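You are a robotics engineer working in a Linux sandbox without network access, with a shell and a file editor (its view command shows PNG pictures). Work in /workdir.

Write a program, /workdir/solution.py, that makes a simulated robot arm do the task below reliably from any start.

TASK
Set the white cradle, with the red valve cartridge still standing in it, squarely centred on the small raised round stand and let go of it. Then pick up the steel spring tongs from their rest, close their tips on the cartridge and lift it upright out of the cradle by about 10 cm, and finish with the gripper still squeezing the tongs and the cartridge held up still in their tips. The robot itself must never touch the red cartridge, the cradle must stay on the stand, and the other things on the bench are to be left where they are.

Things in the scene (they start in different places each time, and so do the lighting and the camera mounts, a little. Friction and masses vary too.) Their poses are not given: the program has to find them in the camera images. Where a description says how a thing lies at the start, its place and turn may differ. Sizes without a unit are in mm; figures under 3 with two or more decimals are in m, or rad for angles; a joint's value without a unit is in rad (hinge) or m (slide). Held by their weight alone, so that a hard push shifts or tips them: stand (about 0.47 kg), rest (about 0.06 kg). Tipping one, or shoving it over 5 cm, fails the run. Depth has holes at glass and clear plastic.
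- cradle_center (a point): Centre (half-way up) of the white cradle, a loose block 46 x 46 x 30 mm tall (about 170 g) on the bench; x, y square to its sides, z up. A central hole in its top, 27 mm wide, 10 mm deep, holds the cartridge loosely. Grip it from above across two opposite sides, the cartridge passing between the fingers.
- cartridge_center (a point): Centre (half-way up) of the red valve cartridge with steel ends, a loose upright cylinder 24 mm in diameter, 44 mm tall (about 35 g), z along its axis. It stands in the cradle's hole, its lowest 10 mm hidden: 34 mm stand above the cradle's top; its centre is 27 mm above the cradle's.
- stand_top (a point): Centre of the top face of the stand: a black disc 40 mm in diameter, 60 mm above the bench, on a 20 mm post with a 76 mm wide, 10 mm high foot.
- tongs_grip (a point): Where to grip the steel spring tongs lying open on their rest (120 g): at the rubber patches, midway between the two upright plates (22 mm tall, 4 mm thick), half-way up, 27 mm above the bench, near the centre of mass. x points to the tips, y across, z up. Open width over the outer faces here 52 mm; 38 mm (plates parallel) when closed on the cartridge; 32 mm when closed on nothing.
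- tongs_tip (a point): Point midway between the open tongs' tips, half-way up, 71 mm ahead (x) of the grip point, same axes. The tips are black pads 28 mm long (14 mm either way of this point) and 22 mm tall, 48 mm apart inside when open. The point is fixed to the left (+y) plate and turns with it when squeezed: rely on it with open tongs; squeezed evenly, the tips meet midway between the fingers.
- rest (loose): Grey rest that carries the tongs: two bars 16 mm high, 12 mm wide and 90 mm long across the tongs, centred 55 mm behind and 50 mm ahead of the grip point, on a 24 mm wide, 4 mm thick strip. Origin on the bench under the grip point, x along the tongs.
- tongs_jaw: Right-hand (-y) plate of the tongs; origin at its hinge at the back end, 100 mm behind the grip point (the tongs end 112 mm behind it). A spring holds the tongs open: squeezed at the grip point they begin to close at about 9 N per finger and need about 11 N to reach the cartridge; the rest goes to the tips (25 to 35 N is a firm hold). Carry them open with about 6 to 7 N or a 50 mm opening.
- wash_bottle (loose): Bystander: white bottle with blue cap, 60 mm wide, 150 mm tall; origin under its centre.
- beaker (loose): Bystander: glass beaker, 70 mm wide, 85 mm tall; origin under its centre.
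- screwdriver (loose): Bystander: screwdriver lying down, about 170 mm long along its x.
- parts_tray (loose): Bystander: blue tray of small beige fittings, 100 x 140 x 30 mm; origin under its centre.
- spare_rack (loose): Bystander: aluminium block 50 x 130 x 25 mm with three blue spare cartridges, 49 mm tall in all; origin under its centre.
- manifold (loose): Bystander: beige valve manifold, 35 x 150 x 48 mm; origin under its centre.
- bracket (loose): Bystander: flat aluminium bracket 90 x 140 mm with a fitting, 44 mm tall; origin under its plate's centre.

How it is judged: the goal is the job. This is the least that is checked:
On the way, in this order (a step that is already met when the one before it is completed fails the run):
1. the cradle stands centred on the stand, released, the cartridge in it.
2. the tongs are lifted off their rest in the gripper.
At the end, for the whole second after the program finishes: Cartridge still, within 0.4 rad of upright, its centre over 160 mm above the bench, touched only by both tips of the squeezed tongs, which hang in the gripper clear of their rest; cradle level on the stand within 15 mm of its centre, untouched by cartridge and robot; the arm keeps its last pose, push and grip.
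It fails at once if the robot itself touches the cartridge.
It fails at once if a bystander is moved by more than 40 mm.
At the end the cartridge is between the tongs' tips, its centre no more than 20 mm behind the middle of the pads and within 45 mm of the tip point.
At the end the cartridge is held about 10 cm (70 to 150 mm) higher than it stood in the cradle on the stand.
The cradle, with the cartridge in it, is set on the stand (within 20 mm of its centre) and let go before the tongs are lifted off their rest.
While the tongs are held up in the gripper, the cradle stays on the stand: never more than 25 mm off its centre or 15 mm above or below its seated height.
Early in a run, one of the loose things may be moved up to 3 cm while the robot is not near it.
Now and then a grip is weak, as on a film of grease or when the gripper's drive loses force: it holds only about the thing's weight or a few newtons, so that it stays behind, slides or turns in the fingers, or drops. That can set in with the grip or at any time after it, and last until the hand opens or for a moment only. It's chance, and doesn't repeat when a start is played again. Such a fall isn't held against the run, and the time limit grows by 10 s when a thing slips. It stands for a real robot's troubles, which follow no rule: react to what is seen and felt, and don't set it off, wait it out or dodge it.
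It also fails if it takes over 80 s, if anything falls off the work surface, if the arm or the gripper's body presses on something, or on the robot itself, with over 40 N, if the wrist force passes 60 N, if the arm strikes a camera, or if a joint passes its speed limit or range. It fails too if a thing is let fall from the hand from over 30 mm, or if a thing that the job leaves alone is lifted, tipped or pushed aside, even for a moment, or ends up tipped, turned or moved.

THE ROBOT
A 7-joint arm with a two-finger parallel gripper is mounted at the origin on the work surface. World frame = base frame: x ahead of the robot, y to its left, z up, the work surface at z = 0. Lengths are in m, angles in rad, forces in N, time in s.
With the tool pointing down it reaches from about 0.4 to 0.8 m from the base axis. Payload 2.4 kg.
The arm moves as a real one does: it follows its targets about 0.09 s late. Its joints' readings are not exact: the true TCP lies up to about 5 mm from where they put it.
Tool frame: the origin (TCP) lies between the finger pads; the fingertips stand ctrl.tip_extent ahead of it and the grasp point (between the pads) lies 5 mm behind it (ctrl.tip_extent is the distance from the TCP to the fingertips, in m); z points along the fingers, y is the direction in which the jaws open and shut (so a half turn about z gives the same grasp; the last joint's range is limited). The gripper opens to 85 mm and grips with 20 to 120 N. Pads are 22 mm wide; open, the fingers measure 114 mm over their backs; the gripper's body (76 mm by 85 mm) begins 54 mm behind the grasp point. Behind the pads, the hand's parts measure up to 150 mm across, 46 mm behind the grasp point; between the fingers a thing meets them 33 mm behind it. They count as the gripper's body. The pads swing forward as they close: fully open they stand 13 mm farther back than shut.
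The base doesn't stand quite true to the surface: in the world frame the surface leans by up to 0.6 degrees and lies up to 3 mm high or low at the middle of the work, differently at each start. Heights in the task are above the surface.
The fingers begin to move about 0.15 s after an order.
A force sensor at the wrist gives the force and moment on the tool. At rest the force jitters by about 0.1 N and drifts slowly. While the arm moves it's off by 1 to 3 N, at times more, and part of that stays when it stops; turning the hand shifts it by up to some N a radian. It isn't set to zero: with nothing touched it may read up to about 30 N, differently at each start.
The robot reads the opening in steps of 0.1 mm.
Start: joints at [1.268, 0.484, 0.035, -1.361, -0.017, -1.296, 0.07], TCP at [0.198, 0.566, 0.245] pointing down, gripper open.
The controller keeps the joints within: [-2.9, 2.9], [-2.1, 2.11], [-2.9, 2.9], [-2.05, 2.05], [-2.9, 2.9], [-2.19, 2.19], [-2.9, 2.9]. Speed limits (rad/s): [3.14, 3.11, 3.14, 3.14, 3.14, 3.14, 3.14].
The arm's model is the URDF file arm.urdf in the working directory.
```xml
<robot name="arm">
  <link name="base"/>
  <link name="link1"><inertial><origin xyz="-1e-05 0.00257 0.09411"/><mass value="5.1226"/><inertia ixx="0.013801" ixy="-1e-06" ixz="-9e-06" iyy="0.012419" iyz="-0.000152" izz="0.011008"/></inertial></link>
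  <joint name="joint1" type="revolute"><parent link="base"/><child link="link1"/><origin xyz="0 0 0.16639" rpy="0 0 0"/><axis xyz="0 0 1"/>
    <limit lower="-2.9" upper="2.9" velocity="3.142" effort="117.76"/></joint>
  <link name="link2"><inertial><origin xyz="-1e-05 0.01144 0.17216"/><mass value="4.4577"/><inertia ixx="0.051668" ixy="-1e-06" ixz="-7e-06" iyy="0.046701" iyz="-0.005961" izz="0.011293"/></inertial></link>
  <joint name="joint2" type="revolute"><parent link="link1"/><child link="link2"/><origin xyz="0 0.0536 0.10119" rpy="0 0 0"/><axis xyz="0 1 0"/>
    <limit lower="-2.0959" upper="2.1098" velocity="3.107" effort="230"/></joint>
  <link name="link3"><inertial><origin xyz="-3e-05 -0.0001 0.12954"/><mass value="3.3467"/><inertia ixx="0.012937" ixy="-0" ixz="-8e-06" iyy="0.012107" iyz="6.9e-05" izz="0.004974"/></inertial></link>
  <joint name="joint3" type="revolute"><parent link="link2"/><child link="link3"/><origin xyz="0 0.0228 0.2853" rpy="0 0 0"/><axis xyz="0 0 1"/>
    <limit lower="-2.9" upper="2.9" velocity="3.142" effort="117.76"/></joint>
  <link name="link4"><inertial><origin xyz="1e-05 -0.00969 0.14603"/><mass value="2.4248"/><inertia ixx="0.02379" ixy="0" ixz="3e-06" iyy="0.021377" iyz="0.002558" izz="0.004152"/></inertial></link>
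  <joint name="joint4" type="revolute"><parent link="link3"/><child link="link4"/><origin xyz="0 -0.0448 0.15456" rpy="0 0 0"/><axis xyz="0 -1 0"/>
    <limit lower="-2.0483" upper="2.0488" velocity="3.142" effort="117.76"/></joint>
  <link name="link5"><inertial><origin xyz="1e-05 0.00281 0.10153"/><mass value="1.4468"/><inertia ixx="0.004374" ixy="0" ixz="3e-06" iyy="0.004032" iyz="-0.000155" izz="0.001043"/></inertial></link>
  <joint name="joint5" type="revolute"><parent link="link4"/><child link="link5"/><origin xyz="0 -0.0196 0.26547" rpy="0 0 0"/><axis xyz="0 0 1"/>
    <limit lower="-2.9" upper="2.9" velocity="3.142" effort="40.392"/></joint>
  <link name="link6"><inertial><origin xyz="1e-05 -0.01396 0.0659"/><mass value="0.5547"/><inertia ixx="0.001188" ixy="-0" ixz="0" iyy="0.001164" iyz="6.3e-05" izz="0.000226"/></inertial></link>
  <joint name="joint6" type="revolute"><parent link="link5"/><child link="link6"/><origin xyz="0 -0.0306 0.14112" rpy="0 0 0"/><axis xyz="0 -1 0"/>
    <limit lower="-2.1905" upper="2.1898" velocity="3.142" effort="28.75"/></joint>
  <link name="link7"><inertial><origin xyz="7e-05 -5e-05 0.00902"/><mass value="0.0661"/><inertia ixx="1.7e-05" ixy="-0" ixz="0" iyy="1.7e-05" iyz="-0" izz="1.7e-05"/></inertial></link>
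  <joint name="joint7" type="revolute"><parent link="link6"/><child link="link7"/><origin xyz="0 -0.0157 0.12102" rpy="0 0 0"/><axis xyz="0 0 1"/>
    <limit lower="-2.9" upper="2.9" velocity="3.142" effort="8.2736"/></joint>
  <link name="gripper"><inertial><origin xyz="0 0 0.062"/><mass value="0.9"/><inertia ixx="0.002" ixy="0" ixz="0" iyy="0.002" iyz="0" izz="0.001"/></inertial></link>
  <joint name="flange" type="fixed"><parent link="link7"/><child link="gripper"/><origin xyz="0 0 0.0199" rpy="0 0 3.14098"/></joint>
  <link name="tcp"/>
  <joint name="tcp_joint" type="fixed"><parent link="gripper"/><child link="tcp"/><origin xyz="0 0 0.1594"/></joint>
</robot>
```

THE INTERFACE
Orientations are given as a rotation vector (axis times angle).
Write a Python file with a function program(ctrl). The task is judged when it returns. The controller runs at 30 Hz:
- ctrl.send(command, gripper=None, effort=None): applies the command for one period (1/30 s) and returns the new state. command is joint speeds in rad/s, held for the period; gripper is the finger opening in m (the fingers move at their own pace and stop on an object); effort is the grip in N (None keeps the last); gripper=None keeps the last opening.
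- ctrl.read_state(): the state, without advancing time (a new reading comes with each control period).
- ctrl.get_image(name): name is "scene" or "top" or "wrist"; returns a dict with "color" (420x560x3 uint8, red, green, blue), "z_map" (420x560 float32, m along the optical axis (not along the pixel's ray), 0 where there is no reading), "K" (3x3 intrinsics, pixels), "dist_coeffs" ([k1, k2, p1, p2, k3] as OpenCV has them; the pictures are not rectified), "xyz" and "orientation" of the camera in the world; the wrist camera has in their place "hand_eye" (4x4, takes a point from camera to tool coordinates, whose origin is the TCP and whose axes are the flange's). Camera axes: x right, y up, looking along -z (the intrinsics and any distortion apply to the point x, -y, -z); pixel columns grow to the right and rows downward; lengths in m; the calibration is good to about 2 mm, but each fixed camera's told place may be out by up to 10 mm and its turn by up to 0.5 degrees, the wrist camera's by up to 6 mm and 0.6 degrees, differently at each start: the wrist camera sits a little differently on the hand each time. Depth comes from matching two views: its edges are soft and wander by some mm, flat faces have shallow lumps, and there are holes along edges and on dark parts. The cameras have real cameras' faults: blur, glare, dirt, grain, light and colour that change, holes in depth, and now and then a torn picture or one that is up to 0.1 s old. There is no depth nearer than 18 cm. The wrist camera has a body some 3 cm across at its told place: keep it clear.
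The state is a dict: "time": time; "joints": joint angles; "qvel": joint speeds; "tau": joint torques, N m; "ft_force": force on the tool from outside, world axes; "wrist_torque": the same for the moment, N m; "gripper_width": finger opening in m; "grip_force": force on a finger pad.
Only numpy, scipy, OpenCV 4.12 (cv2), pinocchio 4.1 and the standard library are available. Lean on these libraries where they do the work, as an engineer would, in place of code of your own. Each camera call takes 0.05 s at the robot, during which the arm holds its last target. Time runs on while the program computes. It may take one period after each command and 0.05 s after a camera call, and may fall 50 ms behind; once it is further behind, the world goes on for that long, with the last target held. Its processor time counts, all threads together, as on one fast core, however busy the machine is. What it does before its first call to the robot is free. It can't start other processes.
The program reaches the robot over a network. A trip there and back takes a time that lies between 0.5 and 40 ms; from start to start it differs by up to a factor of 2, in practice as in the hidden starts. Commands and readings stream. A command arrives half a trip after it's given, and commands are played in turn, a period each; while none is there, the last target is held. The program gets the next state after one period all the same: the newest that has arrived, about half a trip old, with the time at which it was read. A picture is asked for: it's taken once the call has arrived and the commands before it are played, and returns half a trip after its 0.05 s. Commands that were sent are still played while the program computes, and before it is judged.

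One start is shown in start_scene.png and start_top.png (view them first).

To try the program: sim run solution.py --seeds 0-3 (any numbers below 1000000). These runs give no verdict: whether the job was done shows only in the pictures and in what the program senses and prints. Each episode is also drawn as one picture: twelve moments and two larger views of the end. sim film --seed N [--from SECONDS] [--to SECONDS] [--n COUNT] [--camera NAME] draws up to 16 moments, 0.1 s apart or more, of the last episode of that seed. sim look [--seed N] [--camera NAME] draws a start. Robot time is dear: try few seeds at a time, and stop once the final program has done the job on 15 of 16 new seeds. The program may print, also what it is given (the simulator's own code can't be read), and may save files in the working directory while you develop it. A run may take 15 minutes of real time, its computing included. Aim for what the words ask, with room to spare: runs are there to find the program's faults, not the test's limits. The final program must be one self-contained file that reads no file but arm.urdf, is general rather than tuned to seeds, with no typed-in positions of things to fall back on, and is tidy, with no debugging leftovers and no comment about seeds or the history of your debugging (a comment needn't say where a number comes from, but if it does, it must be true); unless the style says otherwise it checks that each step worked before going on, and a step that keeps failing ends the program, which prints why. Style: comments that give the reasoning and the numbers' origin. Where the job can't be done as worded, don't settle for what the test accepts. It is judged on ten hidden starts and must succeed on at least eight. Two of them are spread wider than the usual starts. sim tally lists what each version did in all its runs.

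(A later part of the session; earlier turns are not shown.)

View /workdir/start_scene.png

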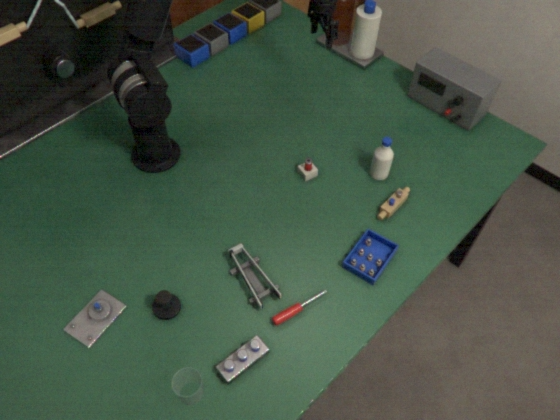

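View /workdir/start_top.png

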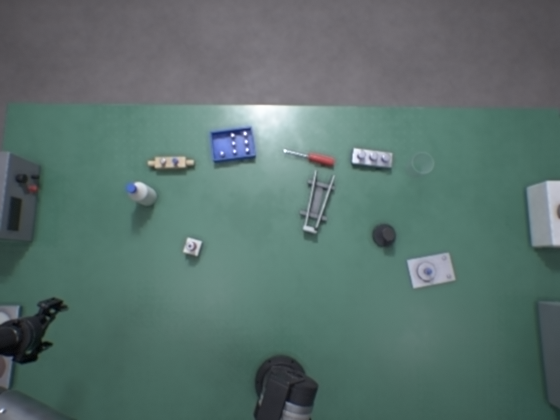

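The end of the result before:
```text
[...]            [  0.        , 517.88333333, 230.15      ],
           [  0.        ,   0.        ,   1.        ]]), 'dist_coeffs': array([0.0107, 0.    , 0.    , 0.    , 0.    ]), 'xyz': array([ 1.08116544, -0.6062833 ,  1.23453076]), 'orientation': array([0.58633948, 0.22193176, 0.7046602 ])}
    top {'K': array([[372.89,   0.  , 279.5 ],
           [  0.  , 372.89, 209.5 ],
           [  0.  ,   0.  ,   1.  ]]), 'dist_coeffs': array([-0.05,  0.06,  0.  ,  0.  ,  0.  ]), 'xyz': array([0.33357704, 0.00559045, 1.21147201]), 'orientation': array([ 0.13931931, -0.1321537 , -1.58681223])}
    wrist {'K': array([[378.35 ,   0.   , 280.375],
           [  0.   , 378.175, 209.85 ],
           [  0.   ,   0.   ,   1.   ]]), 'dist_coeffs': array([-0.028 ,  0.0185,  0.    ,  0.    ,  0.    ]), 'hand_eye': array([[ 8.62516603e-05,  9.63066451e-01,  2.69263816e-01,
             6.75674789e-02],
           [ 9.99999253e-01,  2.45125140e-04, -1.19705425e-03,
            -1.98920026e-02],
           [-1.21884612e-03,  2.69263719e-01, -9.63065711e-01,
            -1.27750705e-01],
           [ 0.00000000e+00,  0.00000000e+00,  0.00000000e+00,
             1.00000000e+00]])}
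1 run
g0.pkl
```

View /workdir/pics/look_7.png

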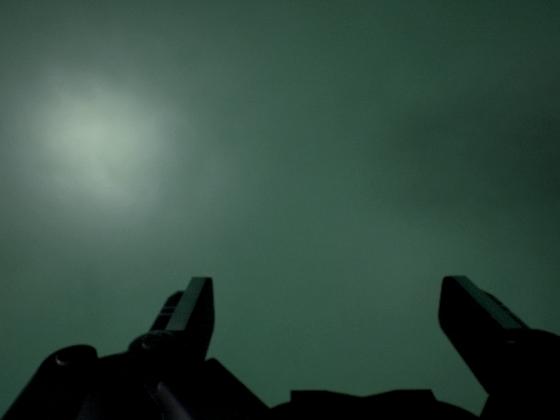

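```bash
cd /workdir; cat > t1.py <<'E'
import pickle,cv2,numpy as np
from scipy.spatial.transform import Rotation as Rot
d=pickle.load(open('data/g0.pkl','rb'))
out=[]
for n in('top','scene'):
    im=d[n];z=im['z_map']
    v,u=np.mgrid[:420,:560]
    p=cv2.undistortPoints(np.stack([u,v],-1).reshape(-1,1,2).astype(np.float32),im['K'],im['dist_coeffs']).reshape(420,560,2)
    P=np.dstack([p[...,0]*z,-p[...,1]*z,-z])@Rot.from_rotvec(im['orientation']).as_matrix().T+im['xyz']
    h=cv2.applyColorMap(np.clip((P[...,2]+.02)/.1*255,0,255).astype(np.uint8),cv2.COLORMAP_TURBO);h[z==0]=0
    out.append(np.hstack([im['color'][...,::-1],h]))
    if n=='top':
        for uv in[(241,188),(184,191),(390,232),(280,130),(280,300)]:print(P[uv[1],uv[0]])
cv2.imwrite('pics/m.png',cv2.resize(np.vstack(out),None,fx=1.5,fy=1.5))
import pinocchio as pin
m=pin.buildModelFromUrdf('arm.urdf');D=m.createData();pin.framesForwardKinematics(m,D,d['s']['joints']);print(D.oMf[m.getFrameId('tcp')])
for i in range(8):print(D.oMi[i].translation)
E
python t1.py
```

View /workdir/pics/m.png

```text
[0.60692366 0.1300149  0.05537772]
[0.60203894 0.31325141 0.05156106]
[ 0.46365009 -0.35450753 -0.01244397]
[ 0.82514253  0.00179007 -0.0091614 ]
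[ 0.25312514  0.013196   -0.00041498]
  R =
    0.330324     0.943868 -0.000388885
    0.943867    -0.330324 -0.000961248
 -0.00103575 -4.95327e-05    -0.999999
  p = 0.198083  0.56595 0.244892

[0. 0. 0.]
[0.      0.      0.16639]
[-0.05115695  0.01599769  0.26758   ]
[-0.03325485  0.14963553  0.52004063]
[0.03138209 0.2063219  0.65607208]
[0.11769462 0.44747263 0.58358103]
[0.18305629 0.57038325 0.54521375]
[0.19815226 0.56612222 0.42419191]
```

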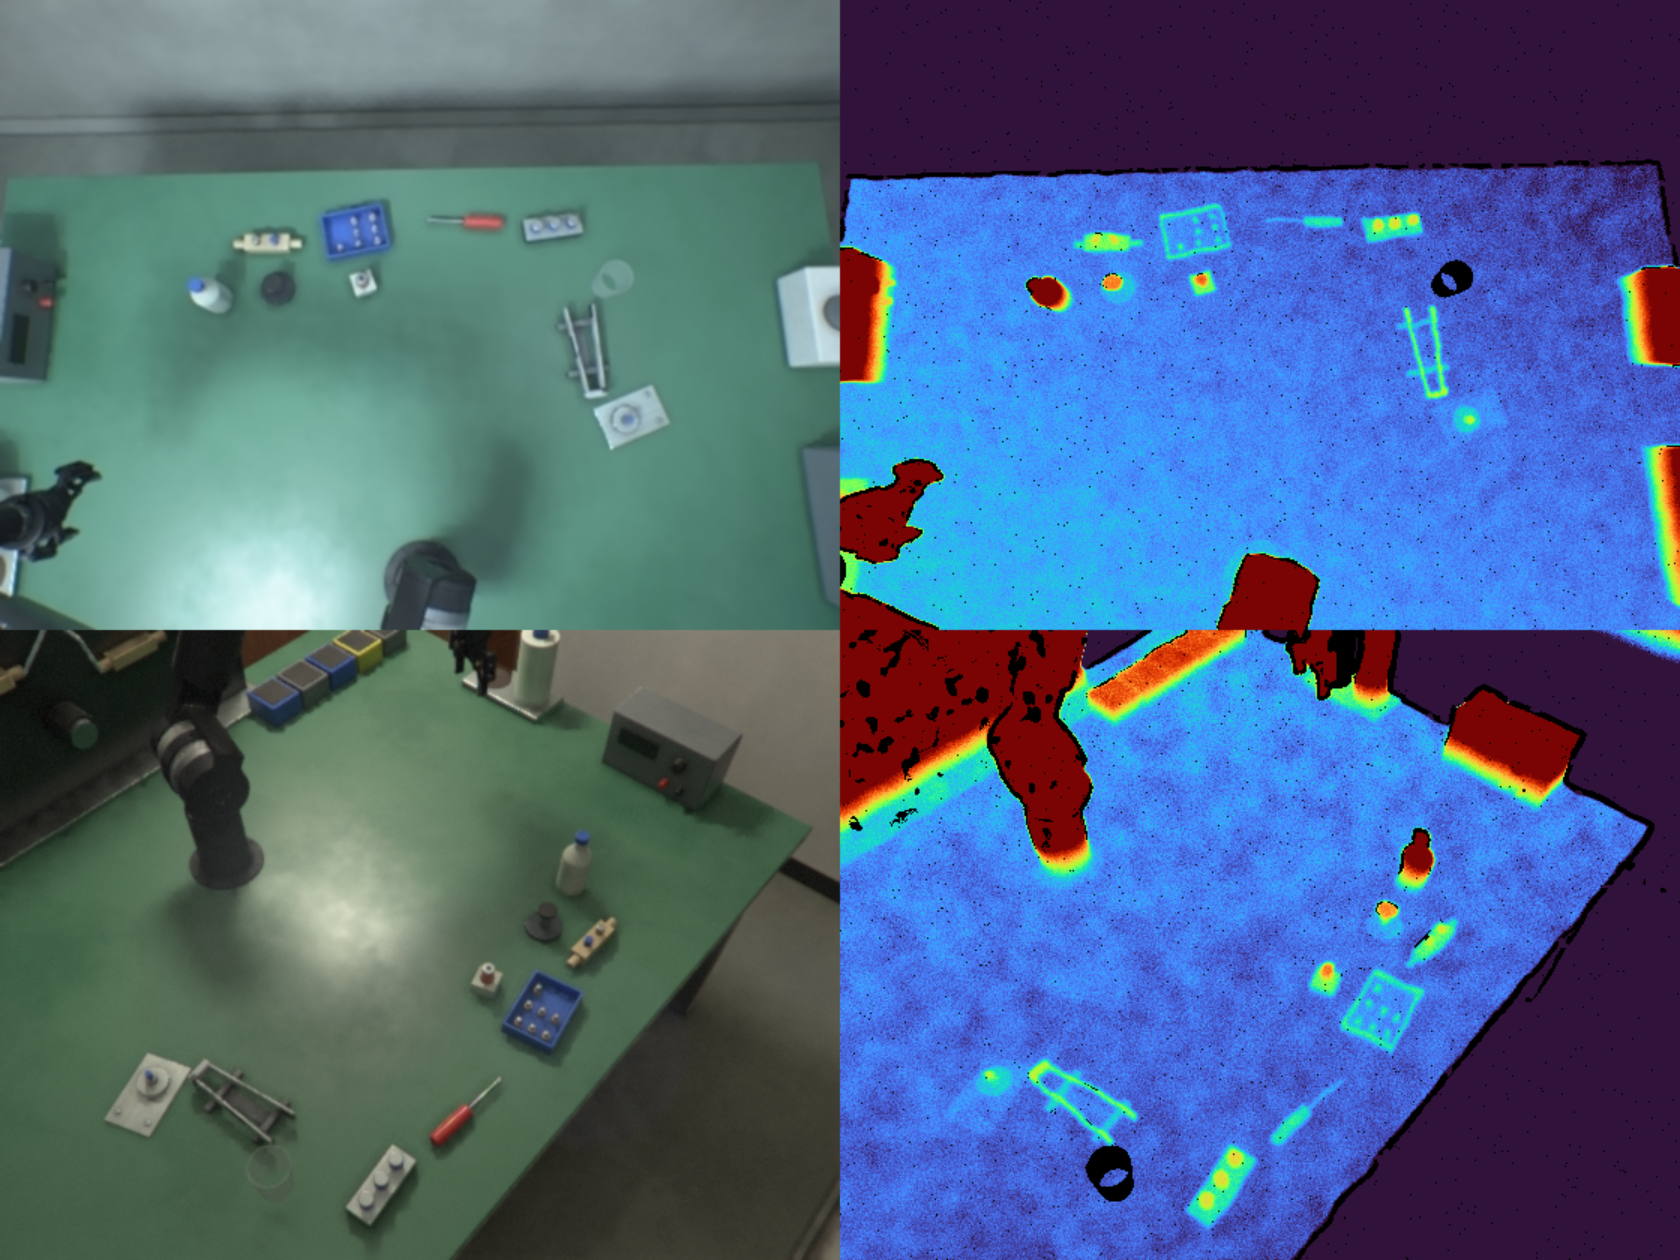

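```bash
cd /workdir; cat > base.py <<'E'
import cv2
import numpy as np
import pinocchio as pin
from scipy import ndimage
from scipy.spatial.transform import Rotation
cv2.setNumThreads(1)
DT=1/30
def rot2(a): return np.array([[np.cos(a),-np.sin(a)],[np.sin(a),np.cos(a)]])
def down(yaw):
    c,s=np.cos(yaw),np.sin(yaw)
    return np.array([[c,s,0],[s,-c,0],[0,0,-1.]])
model=pin.buildModelFromUrdf('arm.urdf');data=model.createData();TCP=model.getFrameId('tcp')
def fk(q):
    pin.framesForwardKinematics(model,data,q);return data.oMf[TCP].homogeneous.copy()
def ik(p,R,q,n=4):
    q=q.copy()
    for _ in range(n):
        J=pin.computeFrameJacobian(model,data,q,TCP,pin.LOCAL_WORLD_ALIGNED);T=fk(q)
        e=np.r_[p-T[:3,3],pin.log3(R@T[:3,:3].T)]
        J[:,2]=0
        q+=J.T@np.linalg.solve(J@J.T+1e-6*np.eye(6),e)
    return q
RAYS={}
def cloud(im,T):
    v,u=np.mgrid[:420,:560];z=im['z_map']
    key=im['K'].tobytes()
    if key not in RAYS: RAYS[key]=cv2.undistortPoints(np.stack([u,v],-1).reshape(-1,1,2).astype(np.float32),im['K'],im['dist_coeffs']).reshape(420,560,2)
    p=RAYS[key]
    return np.dstack([p[...,0]*z,-p[...,1]*z,-z])@T[:3,:3].T+T[:3,3]
def campose(im):
    T=np.eye(4);T[:3,:3]=Rotation.from_rotvec(im['orientation']).as_matrix();T[:3,3]=im['xyz'];return T
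def plane(P):
    A=np.c_[P[:,:2],np.ones(len(P))];c=np.array([0,0,np.median(P[:,2])])
    for tol in(.015,.008,.005):
        k=abs(A@c-P[:,2])<tol;c=np.linalg.lstsq(A[k],P[k,2],rcond=None)[0]
    return c
CELL=.004;X0,Y0=.25,-.62;NX,NY=150,310
def heightmap(im):
    P=cloud(im,campose(im));ok=im['z_map']>0
    i=((P[...,0]-X0)/CELL).round().astype(int);j=((P[...,1]-Y0)/CELL).round().astype(int)
    ok&=(i>=0)&(i<NX)&(j>=0)&(j<NY)&(P[...,2]>-.05)
    P=P[ok];c=plane(P[::7]);h=P[:,2]-P[:,:2]@c[:2]-c[2]
    o=np.argsort(h);H=np.full((NX,NY),np.nan,np.float32);C=np.zeros((NX,NY,3),np.float32)
    H[i[ok][o],j[ok][o]]=h[o];C[i[ok][o],j[ok][o]]=im['color'][ok][o]
    idx=ndimage.distance_transform_edt(np.isnan(H),return_distances=False,return_indices=True)
    return H[tuple(idx)],C[tuple(idx)]
def tongs_h(x,y):
    h=np.zeros_like(x)
    h[(abs(y)<.045)&((abs(x+.055)<.006)|(abs(x-.05)<.006))]=.016
    h[(x>-.112)&(x<.085)&(abs(abs(y)-(.023+.07*x))<.004)]=.036
    h[(x>-.112)&(x<-.095)&(abs(y)<.018)]=.036
    return h,(x>-.12)&(x<.095)&(abs(y)<.05)
def stand_h(x,y):
    r=np.hypot(x,y);return np.where(r<.02,.06,np.where(r<.038,.01,0)),r<.055
def cradle_h(x,y):
    r=np.hypot(x,y);return np.where(r<.012,.064,np.where(np.maximum(abs(x),abs(y))<.023,.03,0)),r<.05
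def match(H,f,yaws,n):
    g=np.mgrid[-n:n+1,-n:n+1].transpose(1,2,0)*CELL;best=np.full(H.shape,9.,np.float32);arg=np.zeros(H.shape)
    for a in yaws:
        l=g@rot2(a);t,w=f(l[...,0],l[...,1]);t=cv2.GaussianBlur(t.astype(np.float32),(0,0),.8);w=w.astype(np.float32)
        e=(cv2.filter2D(H*H,-1,w)-2*cv2.filter2D(H,-1,w*t))/(w*t*t).sum()+1
        arg[e<best]=a;best=np.minimum(best,e)
    return best,arg
def coarse(im):
    H,C=heightmap(im);g=C.mean(2);out={}
    rel=cv2.blur(g,(9,9))/cv2.medianBlur(g.astype(np.uint8),41)
    for name,f,yaws,n in(('tongs',tongs_h,np.arange(-np.pi,np.pi,np.pi/30),33),('stand',stand_h,[0],14),('cradle',cradle_h,np.arange(6)*np.pi/12,13)):
        e,a=match(H,f,yaws,n)
        if name=='stand':e=e+(rel>.9)
        if name=='cradle':e=e+(rel<.9)
        i,j=np.unravel_index(e.argmin(),e.shape);b=e[i,j];e[max(i-12,0):i+12,max(j-12,0):j+12]=9
        out[name]=np.array([X0+i*CELL,Y0+j*CELL,a[i,j]]);print(name,out[name].round(3),b,e.min(),rel[i,j])
    return out
E
cat > survey_body.py <<'E'
import pickle
def program(ctrl):
    log=[];S=[]
    st=ctrl.read_state();q=st['joints'].copy();T=fk(q);pose=np.r_[T[:3,3],np.arctan2(T[1,0],T[0,0])]
    def send(v,**k):
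        s=ctrl.send(v,**k);S.append((s,q.copy()));return s
    def move(to,t,**k):
        nonlocal q,pose
        n=int(t*30);to=np.array(to)
        for i in range(1,n+1):
            s=i/n;s=s**3*(10-15*s+6*s*s);p=pose+(to-pose)*s;q1=ik(p[:3],down(p[3]),q,2);v=(q1-q)/DT;q=q1;send(v,**k)
        pose=to
    def wait(t,**k):
        for _ in range(int(t*30)):send(np.zeros(7),**k)
    def snap(tag,n='wrist'):
        im=ctrl.get_image(n);log.append((tag,im,ctrl.read_state()));return im
    im=snap('top','top');snap('top','top');snap('scene','scene');snap('start')
    o=coarse(im)
    for name in sorted(o,key=lambda n:-o[n][1]):
        x,y,a=o[name];yaw=a if name=='tongs' else np.arctan2(y,x)
        d=np.array([np.cos(yaw),np.sin(yaw)])
        move([x,y,.22,yaw],2.2);wait(.4);snap(name+'_hi')
        move([x,y,.135,yaw],1);wait(.4);snap(name+'_lo');snap(name+'_lo')
        if name=='stand':
            move([x,y,.135,yaw-1.57],1.5);wait(.4);snap(name+'_rot')
            for w in(.05,.03,0.,.085):
                wait(.9,gripper=w,effort=20);snap('w%d'%(w*1000))
        move([x,y,.22,yaw],1)
    import time
    pickle.dump((log,S,o),open('data/s_%d.pkl'%int(abs(o['stand'][1])*1e3),'wb'))
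E
cat base.py survey_body.py > survey.py
python -c "
from base import *
import pickle,time
t=time.time();coarse(pickle.load(open('data/g0.pkl','rb'))['top']);print(time.time()-t)" && sim run survey.py --seeds 2-3; ls data
```

```text
tongs [ 0.466 -0.348  0.105] 0.32797575 0.67391217 0.89938617
stand [0.614 0.324 0.   ] 0.14859766 0.62554526 0.68853617
cradle [0.614 0.132 0.262] 0.11126822 0.24444628 1.519816
0.5486660003662109
seed 2: ran (23.69 s, 0.53 s of it while the program computed)
  peaks (forces smoothed over 0.04 s; joint_speed as a share of its limit): {'wrist_N': 0.67, 'joint_speed': 0.89}
  printed:
    tongs [0.546 0.26  0.105] 0.34516406 0.6948846 0.982292
    stand [0.59  0.008 0.   ] 0.10232657 0.59963953 0.71871215
    cradle [ 0.578 -0.272  1.309] 0.1463924 0.24755311 1.6698785
seed 3: ran (23.62 s, 0.58 s of it while the program computed)
  peaks (forces smoothed over 0.04 s; joint_speed as a share of its limit): {'wrist_N': 0.67, 'joint_speed': 0.89}
  printed:
    tongs [0.622 0.008 0.105] 0.32673955 0.6499988 0.96156675
    stand [ 0.574 -0.22   0.   ] 0.10755801 0.46041137 0.59178567
    cradle [0.47  0.132 1.309] 0.067325056 0.24354857 1.493862
seed 2 drawn, picture: /workdir/pics/film_3_2.png
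seed 3 drawn, picture: /workdir/pics/film_3_3.png
2 run
g0.pkl
s_219.pkl
s_8.pkl
```

```bash
cd /workdir; cat > t2.py <<'E'
from base import *
import pickle,sys
log,S,o=pickle.load(open(sys.argv[1],'rb'))
rows=[];seen=set()
for tag,im,s in log:
    if tag in seen or 'hand_eye' not in im or tag[0]=='w' or tag=='start' or 'rot' in tag:continue
    seen.add(tag)
    P=cloud(im,fk(s['joints'])@im['hand_eye']);z=im['z_map'];c=plane(P[z>.2][::11]);print(tag,c.round(4))
    h=P[...,2]-P[...,:2]@c[:2]-c[2]
    h=cv2.applyColorMap(np.clip((h+.01)/.08*255,0,255).astype(np.uint8),cv2.COLORMAP_TURBO);h[z==0]=0
    rows.append(np.hstack([im['color'][...,::-1],h]))
cv2.imwrite(sys.argv[2],np.hstack([np.vstack(rows[::2]),np.vstack(rows[1::2])]))
for tag,im,s in log: print(tag,s['gripper_width'],s['grip_force'],s['ft_force'].round(1))
e=np.array([fk(s['joints'])[:3,3]-fk(q)[:3,3] for s,q in S]);print((e[::25]*1e3).round(1))
E
python t2.py data/s_8.pkl pics/m.png;python t2.py data/s_219.pkl pics/m2.png | head -8
```

View /workdir/pics/m.png

View /workdir/pics/m2.png

```text
tongs_hi [ 0.0041  0.0052 -0.0015]
tongs_lo [ 0.0034  0.0047 -0.0008]
stand_hi [ 0.0067  0.0048 -0.0036]
stand_lo [ 0.006   0.0041 -0.0031]
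cradle_hi [ 0.0033  0.0025 -0.0026]
cradle_lo [ 0.0035  0.0024 -0.0027]
top 0.085432 0.0 [ -0.6  -3.9 -15.9]
top 0.085432 0.0 [ -0.4  -4.1 -16.1]
scene 0.085432 0.0 [ -0.5  -4.  -16. ]
start 0.085432 0.0 [ -0.3  -4.  -15.9]
tongs_hi 0.085432 0.0 [ -1.7  -5.1 -16.1]
tongs_lo 0.085432 0.0 [ -1.5  -4.9 -15.8]
tongs_lo 0.085432 0.0 [ -1.7  -4.8 -16. ]
stand_hi 0.085432 0.0 [ -1.7  -4.8 -16.2]
stand_lo 0.085432 0.0 [ -1.8  -5.  -16.1]
stand_lo 0.085432 0.0 [ -1.7  -5.  -16.2]
stand_rot 0.085432 0.0 [ -2.7  -3.5 -15.9]
w50 0.050032 0.0 [ -2.8  -3.4 -16. ]
w30 0.029972 0.0 [ -2.9  -3.3 -15.9]
w0 0.0 0.0 [ -2.9  -3.3 -16. ]
w85 0.08496 0.0 [ -2.7  -3.3 -15.8]
cradle_hi 0.08496 0.0 [ -2.2  -4.7 -16.1]
cradle_lo 0.08496 0.0 [ -2.3  -4.7 -16. ]
cradle_lo 0.08496 0.0 [ -2.5  -4.7 -16.1]
[[  0.   -0.    0. ]
 [-26.3  23.6   3. ]
 [-17.7  14.4   2.6]
 [  0.1   0.5   1.2]
 [  0.   -0.1  11.2]
 [  0.6   0.2  -3.9]
 [  0.7  -0.1   0.9]
 [ -2.9  19.1   1.1]
 [ -2.2  11.8   1.5]
 [  0.4   0.4   1. ]
 [ -0.   -0.   11.3]
 [  0.5  -0.3   0.8]
 [  0.4  -0.3   0.7]
 [  0.4  -0.3   0.7]
 [  0.5  -0.3   1. ]
 [  0.5  -0.    0.9]
 [  0.5  -0.    0.9]
 [  0.5  -0.    0.9]
 [ -0.1  -0.6 -16.8]
 [  0.7   6.3   1. ]
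 [  0.6  24.3   1.6]
 [  0.4   3.2   0.9]
 [  1.2  -0.6   9.6]
 [  0.5  -0.3   0.9]
 [  0.   -0.7 -15.4]]
cradle_hi [ 0.0094  0.0091 -0.0032]
cradle_lo [ 0.009   0.0086 -0.0032]
tongs_hi [ 0.013   0.0119 -0.0038]
tongs_lo [ 0.0132  0.0142 -0.0041]
stand_hi [ 0.012   0.0085 -0.0021]
stand_lo [ 0.0128  0.0082 -0.0029]
top 0.085432 0.0 [ 5.2 -0.2  0.2]
top 0.085432 0.0 [ 5.2 -0.1  0.3]
```

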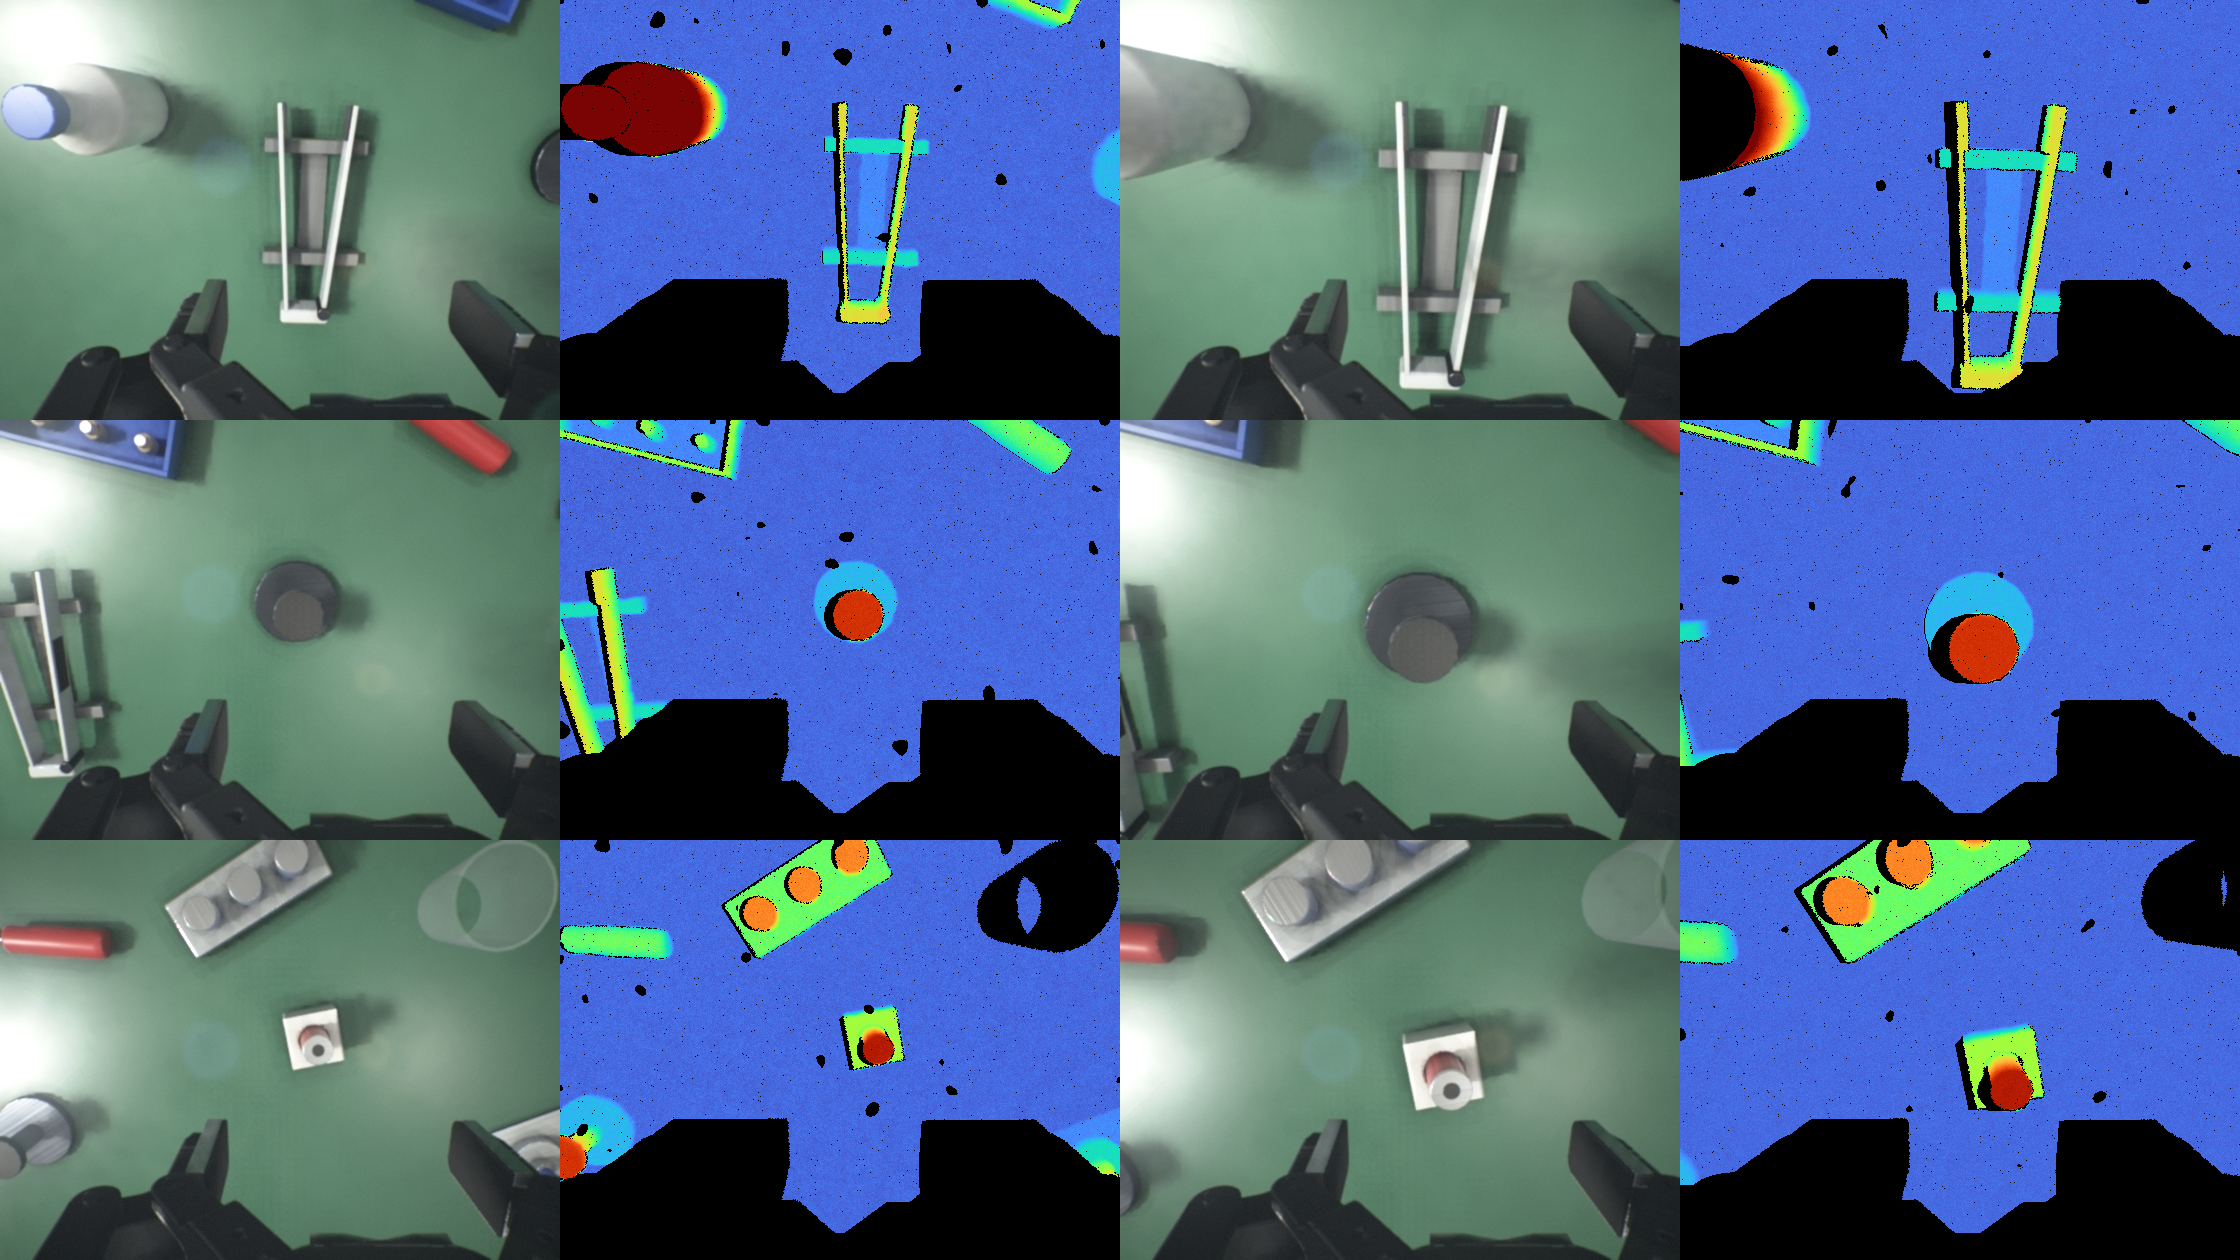

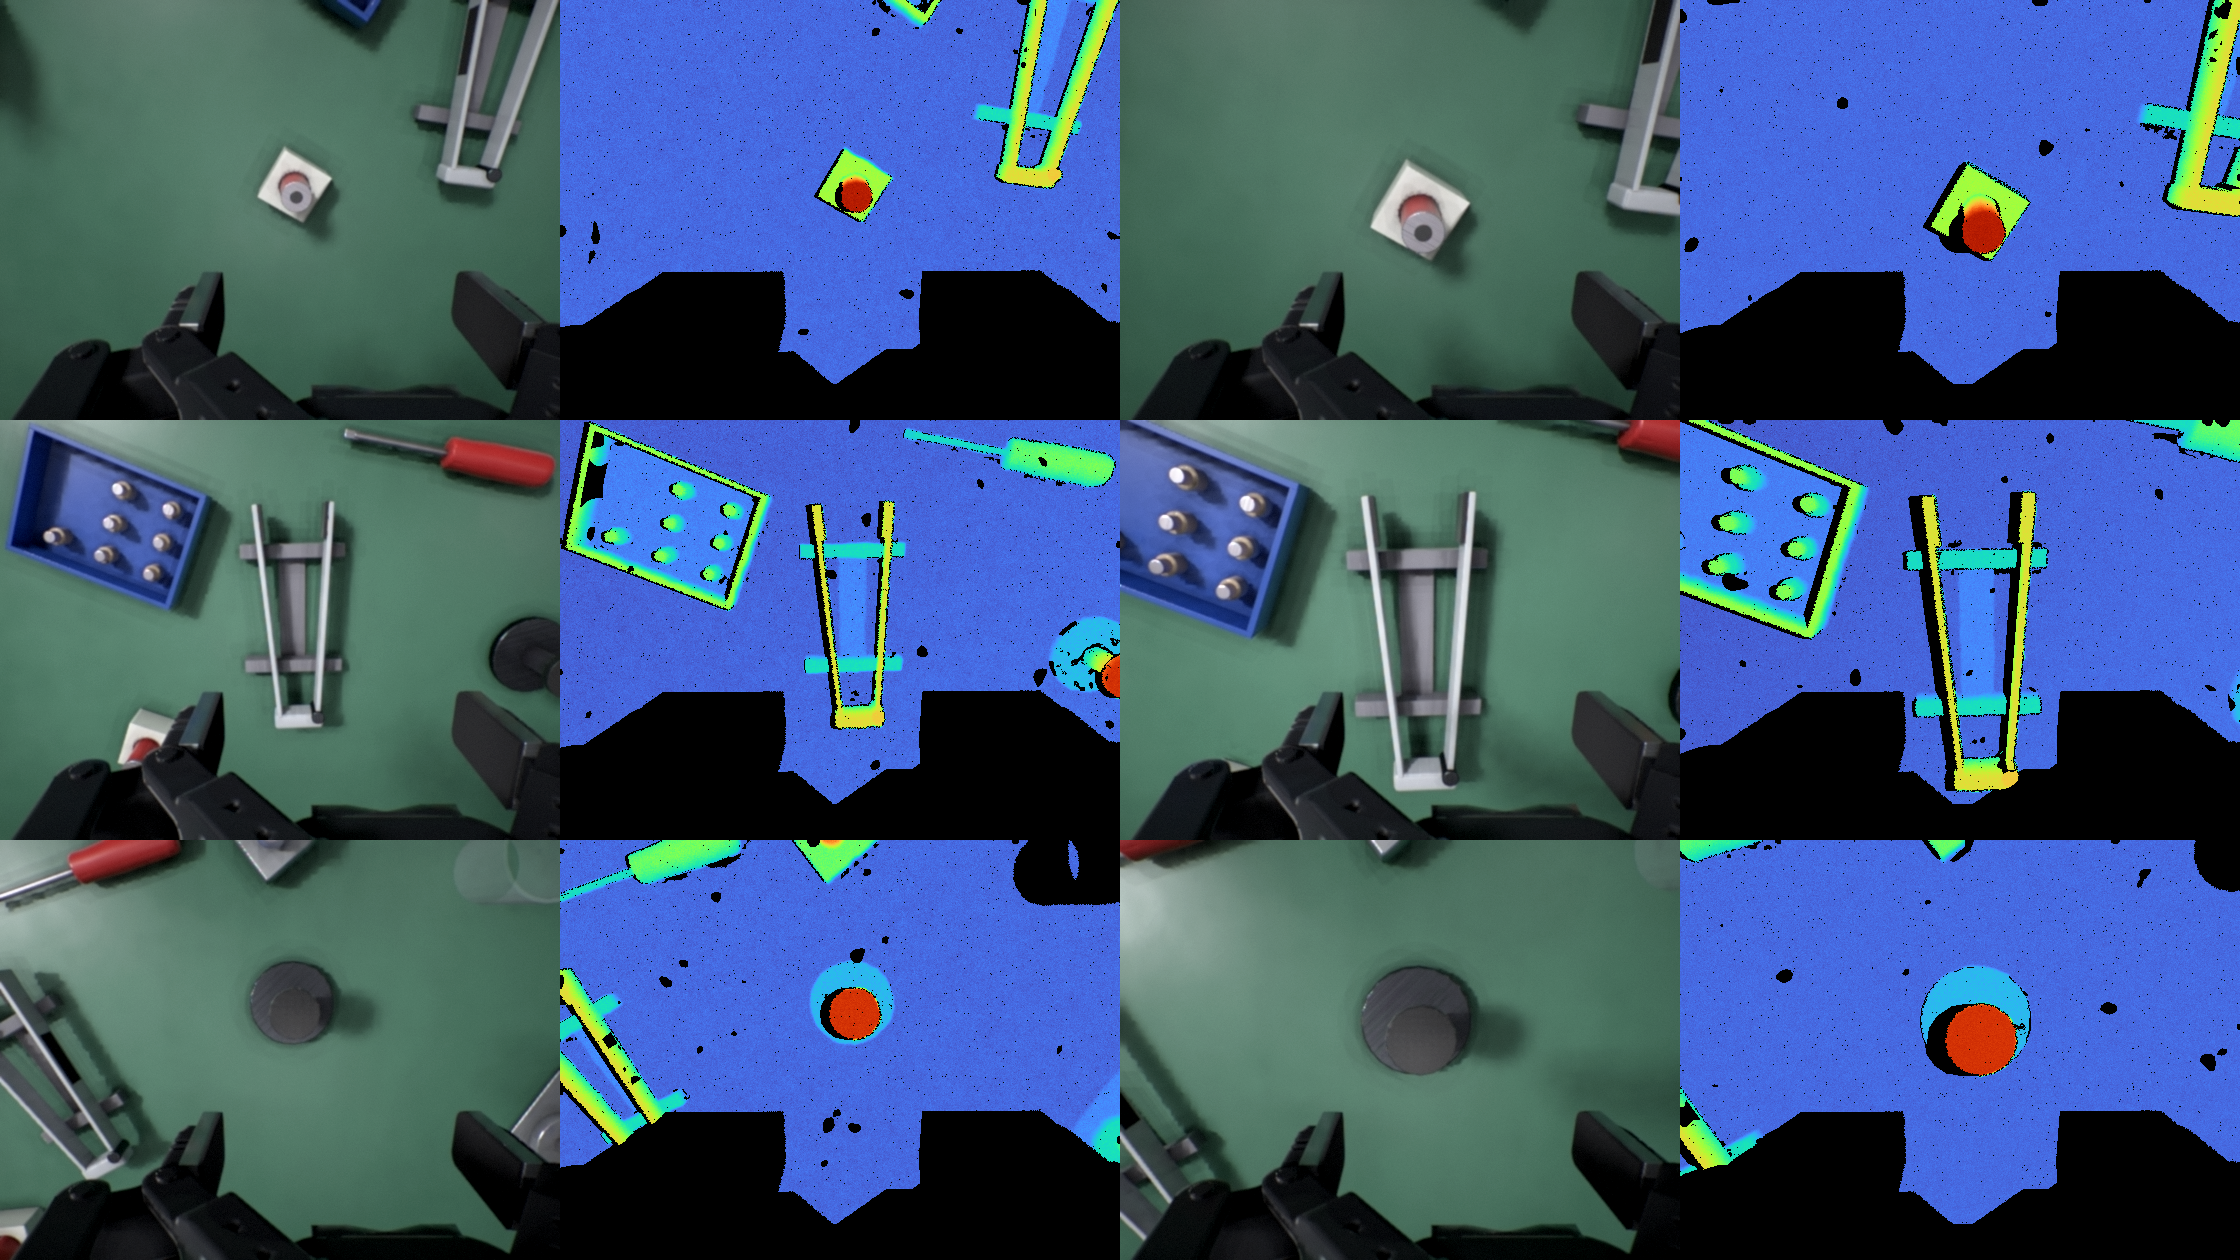

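```bash
cd /workdir; cat > t3.py <<'E'
from base import *
import pickle,sys
from scipy.optimize import least_squares
out=[]
for f in('data/s_8.pkl','data/s_219.pkl'):
  log,S,o=pickle.load(open(f,'rb'))
  print(log[3][1]['hand_eye'][:3,3], 'noise',np.std([s['joints'] for s,q in S[290:310]],0))
  for tag,im,s in log:
    if 'hand_eye' not in im:continue
    T=fk(s['joints'])@im['hand_eye'];P=cloud(im,T);z=im['z_map'];c=plane(P[z>.2][::11])
    h=P[...,2]-P[...,:2]@c[:2]-c[2];name=tag.split('_')[0]
    if name not in o:continue
    near=(np.linalg.norm(P[...,:2]-o[name][:2],axis=2)<(.14 if name=='tongs' else .05))&(z>0)
    op=lambda m:cv2.morphologyEx(m.astype(np.uint8),cv2.MORPH_OPEN,np.ones((2,2)))>0
    if name=='stand':
        for hh in(.06,.01):
            m=op(near&(abs(h-hh)<.003));p=P[m][:,:2].astype(np.float32);hull=cv2.convexHull(p)[:,0].astype(float)
            r=least_squares(lambda x:np.linalg.norm(hull-x[:2],axis=1)-x[2],[*p.mean(0),.02],loss='soft_l1',f_scale=.0005);print(tag,(r.x*1e3).round(1),np.median(h[m]).round(4),np.median(P[m][:,2]).round(4))
    if name=='cradle':
        m=op(near&(abs(h-.03)<.003));print(tag,cv2.minAreaRect((P[m][:,:2]*1e3).astype(np.float32)),np.median(h[m]))
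        m=op(near&(abs(h-.064)<.002));print('  ',cv2.minEnclosingCircle((P[m][:,:2]*1e3).astype(np.float32)),np.median(h[m]))
    if name=='tongs' and len(out)<(2 if '8.' in f else 4):
        l=(P[...,:2]-o[name][:2])@rot2(o[name][2]);m=near&(h>.012);img=np.zeros((300,900,3),np.uint8)
        for x in range(-120,121,10):cv2.line(img,(int(x*3.5+450),0),(int(x*3.5+450),300),(60,60,60))
        for y in range(-40,41,10):cv2.line(img,(0,int(y*3.5+150)),(900,int(y*3.5+150)),(60,60,60))
        col=cv2.applyColorMap(np.clip((h-.012)/.032*255,0,255).astype(np.uint8),cv2.COLORMAP_TURBO)
        k=np.argsort(h[m])
        for p,cc in zip(l[m][k],col[m][k]):cv2.circle(img,(int(p[0]*3500+450),int(150-p[1]*3500)),1,cc.tolist(),-1)
        out.append(img)
cv2.imwrite('pics/m.png',np.vstack([np.hstack(out[:2]),np.hstack(out[2:])]))
cv2.imwrite('pics/m2.png',np.hstack([im['color'][...,::-1] for t,im,s in log if t[0]=='w']))
E
python t3.py
```

View /workdir/pics/m.png

View /workdir/pics/m2.png

```text
[ 0.06757536 -0.01989366 -0.12774228] noise [1.33303327e-05 9.97852188e-06 1.31047163e-05 1.16733737e-05
 9.78040491e-06 1.29678589e-05 3.17047081e-01]
stand_hi [586.6  13.   19.9] 0.06 0.0604
stand_hi [586.9  12.8  37.6] 0.0098 0.0103
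stand_lo [589.   12.1  21. ] 0.0601 0.0606
stand_lo [587.3  13.4  38. ] 0.0098 0.0104
stand_lo [584.5  10.8  21.7] 0.0601 0.0606
stand_lo [587.7  13.3  38.3] 0.0098 0.0104
stand_rot [589.5  23.1  20.6] 0.0601 0.0606
stand_rot [590.1  24.3  37.9] 0.0099 0.0102
cradle_hi ((589.5859375, -283.647216796875), (46.18033981323242, 111.8716812133789), 74.97830963134766) 0.030039803006093276
   ((598.0213012695312, -280.021240234375), 49.85514450073242) 0.06420655437415813
cradle_lo ((589.4191284179688, -282.3897399902344), (46.87593078613281, 114.01461029052734), 76.26351165771484) 0.030079159959862597
   ((596.5050048828125, -278.1490478515625), 51.68321228027344) 0.06422076649731948
cradle_lo ((590.635498046875, -283.051025390625), (47.49864959716797, 111.3838119506836), 76.3726806640625) 0.030066801698812894
   ((592.07958984375, -280.57421875), 55.93268966674805) 0.06424349366516788
[ 0.06757145 -0.01988846 -0.12775383] noise [5.62833138e-04 5.56713545e-03 1.32965733e-05 1.09751391e-02
 7.95974143e-04 1.72172883e-02 3.49621282e-04]
cradle_hi ((485.0888366699219, 138.85475158691406), (92.03330993652344, 57.622352600097656), 2.6164402961730957) 0.029873866269990865
   ((493.1735534667969, 151.09791564941406), 41.04483413696289) 0.06400708223382331
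cradle_lo ((484.2674255371094, 138.3620147705078), (94.40371704101562, 58.196372985839844), 2.4959003925323486) 0.02994478714395183
   ((491.9688720703125, 150.45065307617188), 42.6707763671875) 0.06389944267207534
cradle_lo ((477.5041198730469, 149.86898803710938), (95.92871856689453, 58.57124328613281), 51.84231948852539) 0.029927330198001905
   ((493.5700988769531, 145.987060546875), 43.493064880371094) 0.06397638065626152
stand_hi [ 590.2 -218.3   19.7] 0.0598 0.0631
stand_hi [ 590.9 -217.8   37.1] 0.0097 0.0129
stand_lo [ 588.7 -218.1   20.6] 0.0599 0.0628
stand_lo [ 590.9 -218.1   37.6] 0.0099 0.0129
stand_lo [ 586.7 -218.6   21.4] 0.0599 0.0628
stand_lo [ 591.3 -218.2   37.7] 0.0099 0.0128
stand_rot [ 593.1 -207.6   21.1] 0.0598 0.0629
stand_rot [ 591.1 -212.9   36.1] 0.0099 0.0127
```

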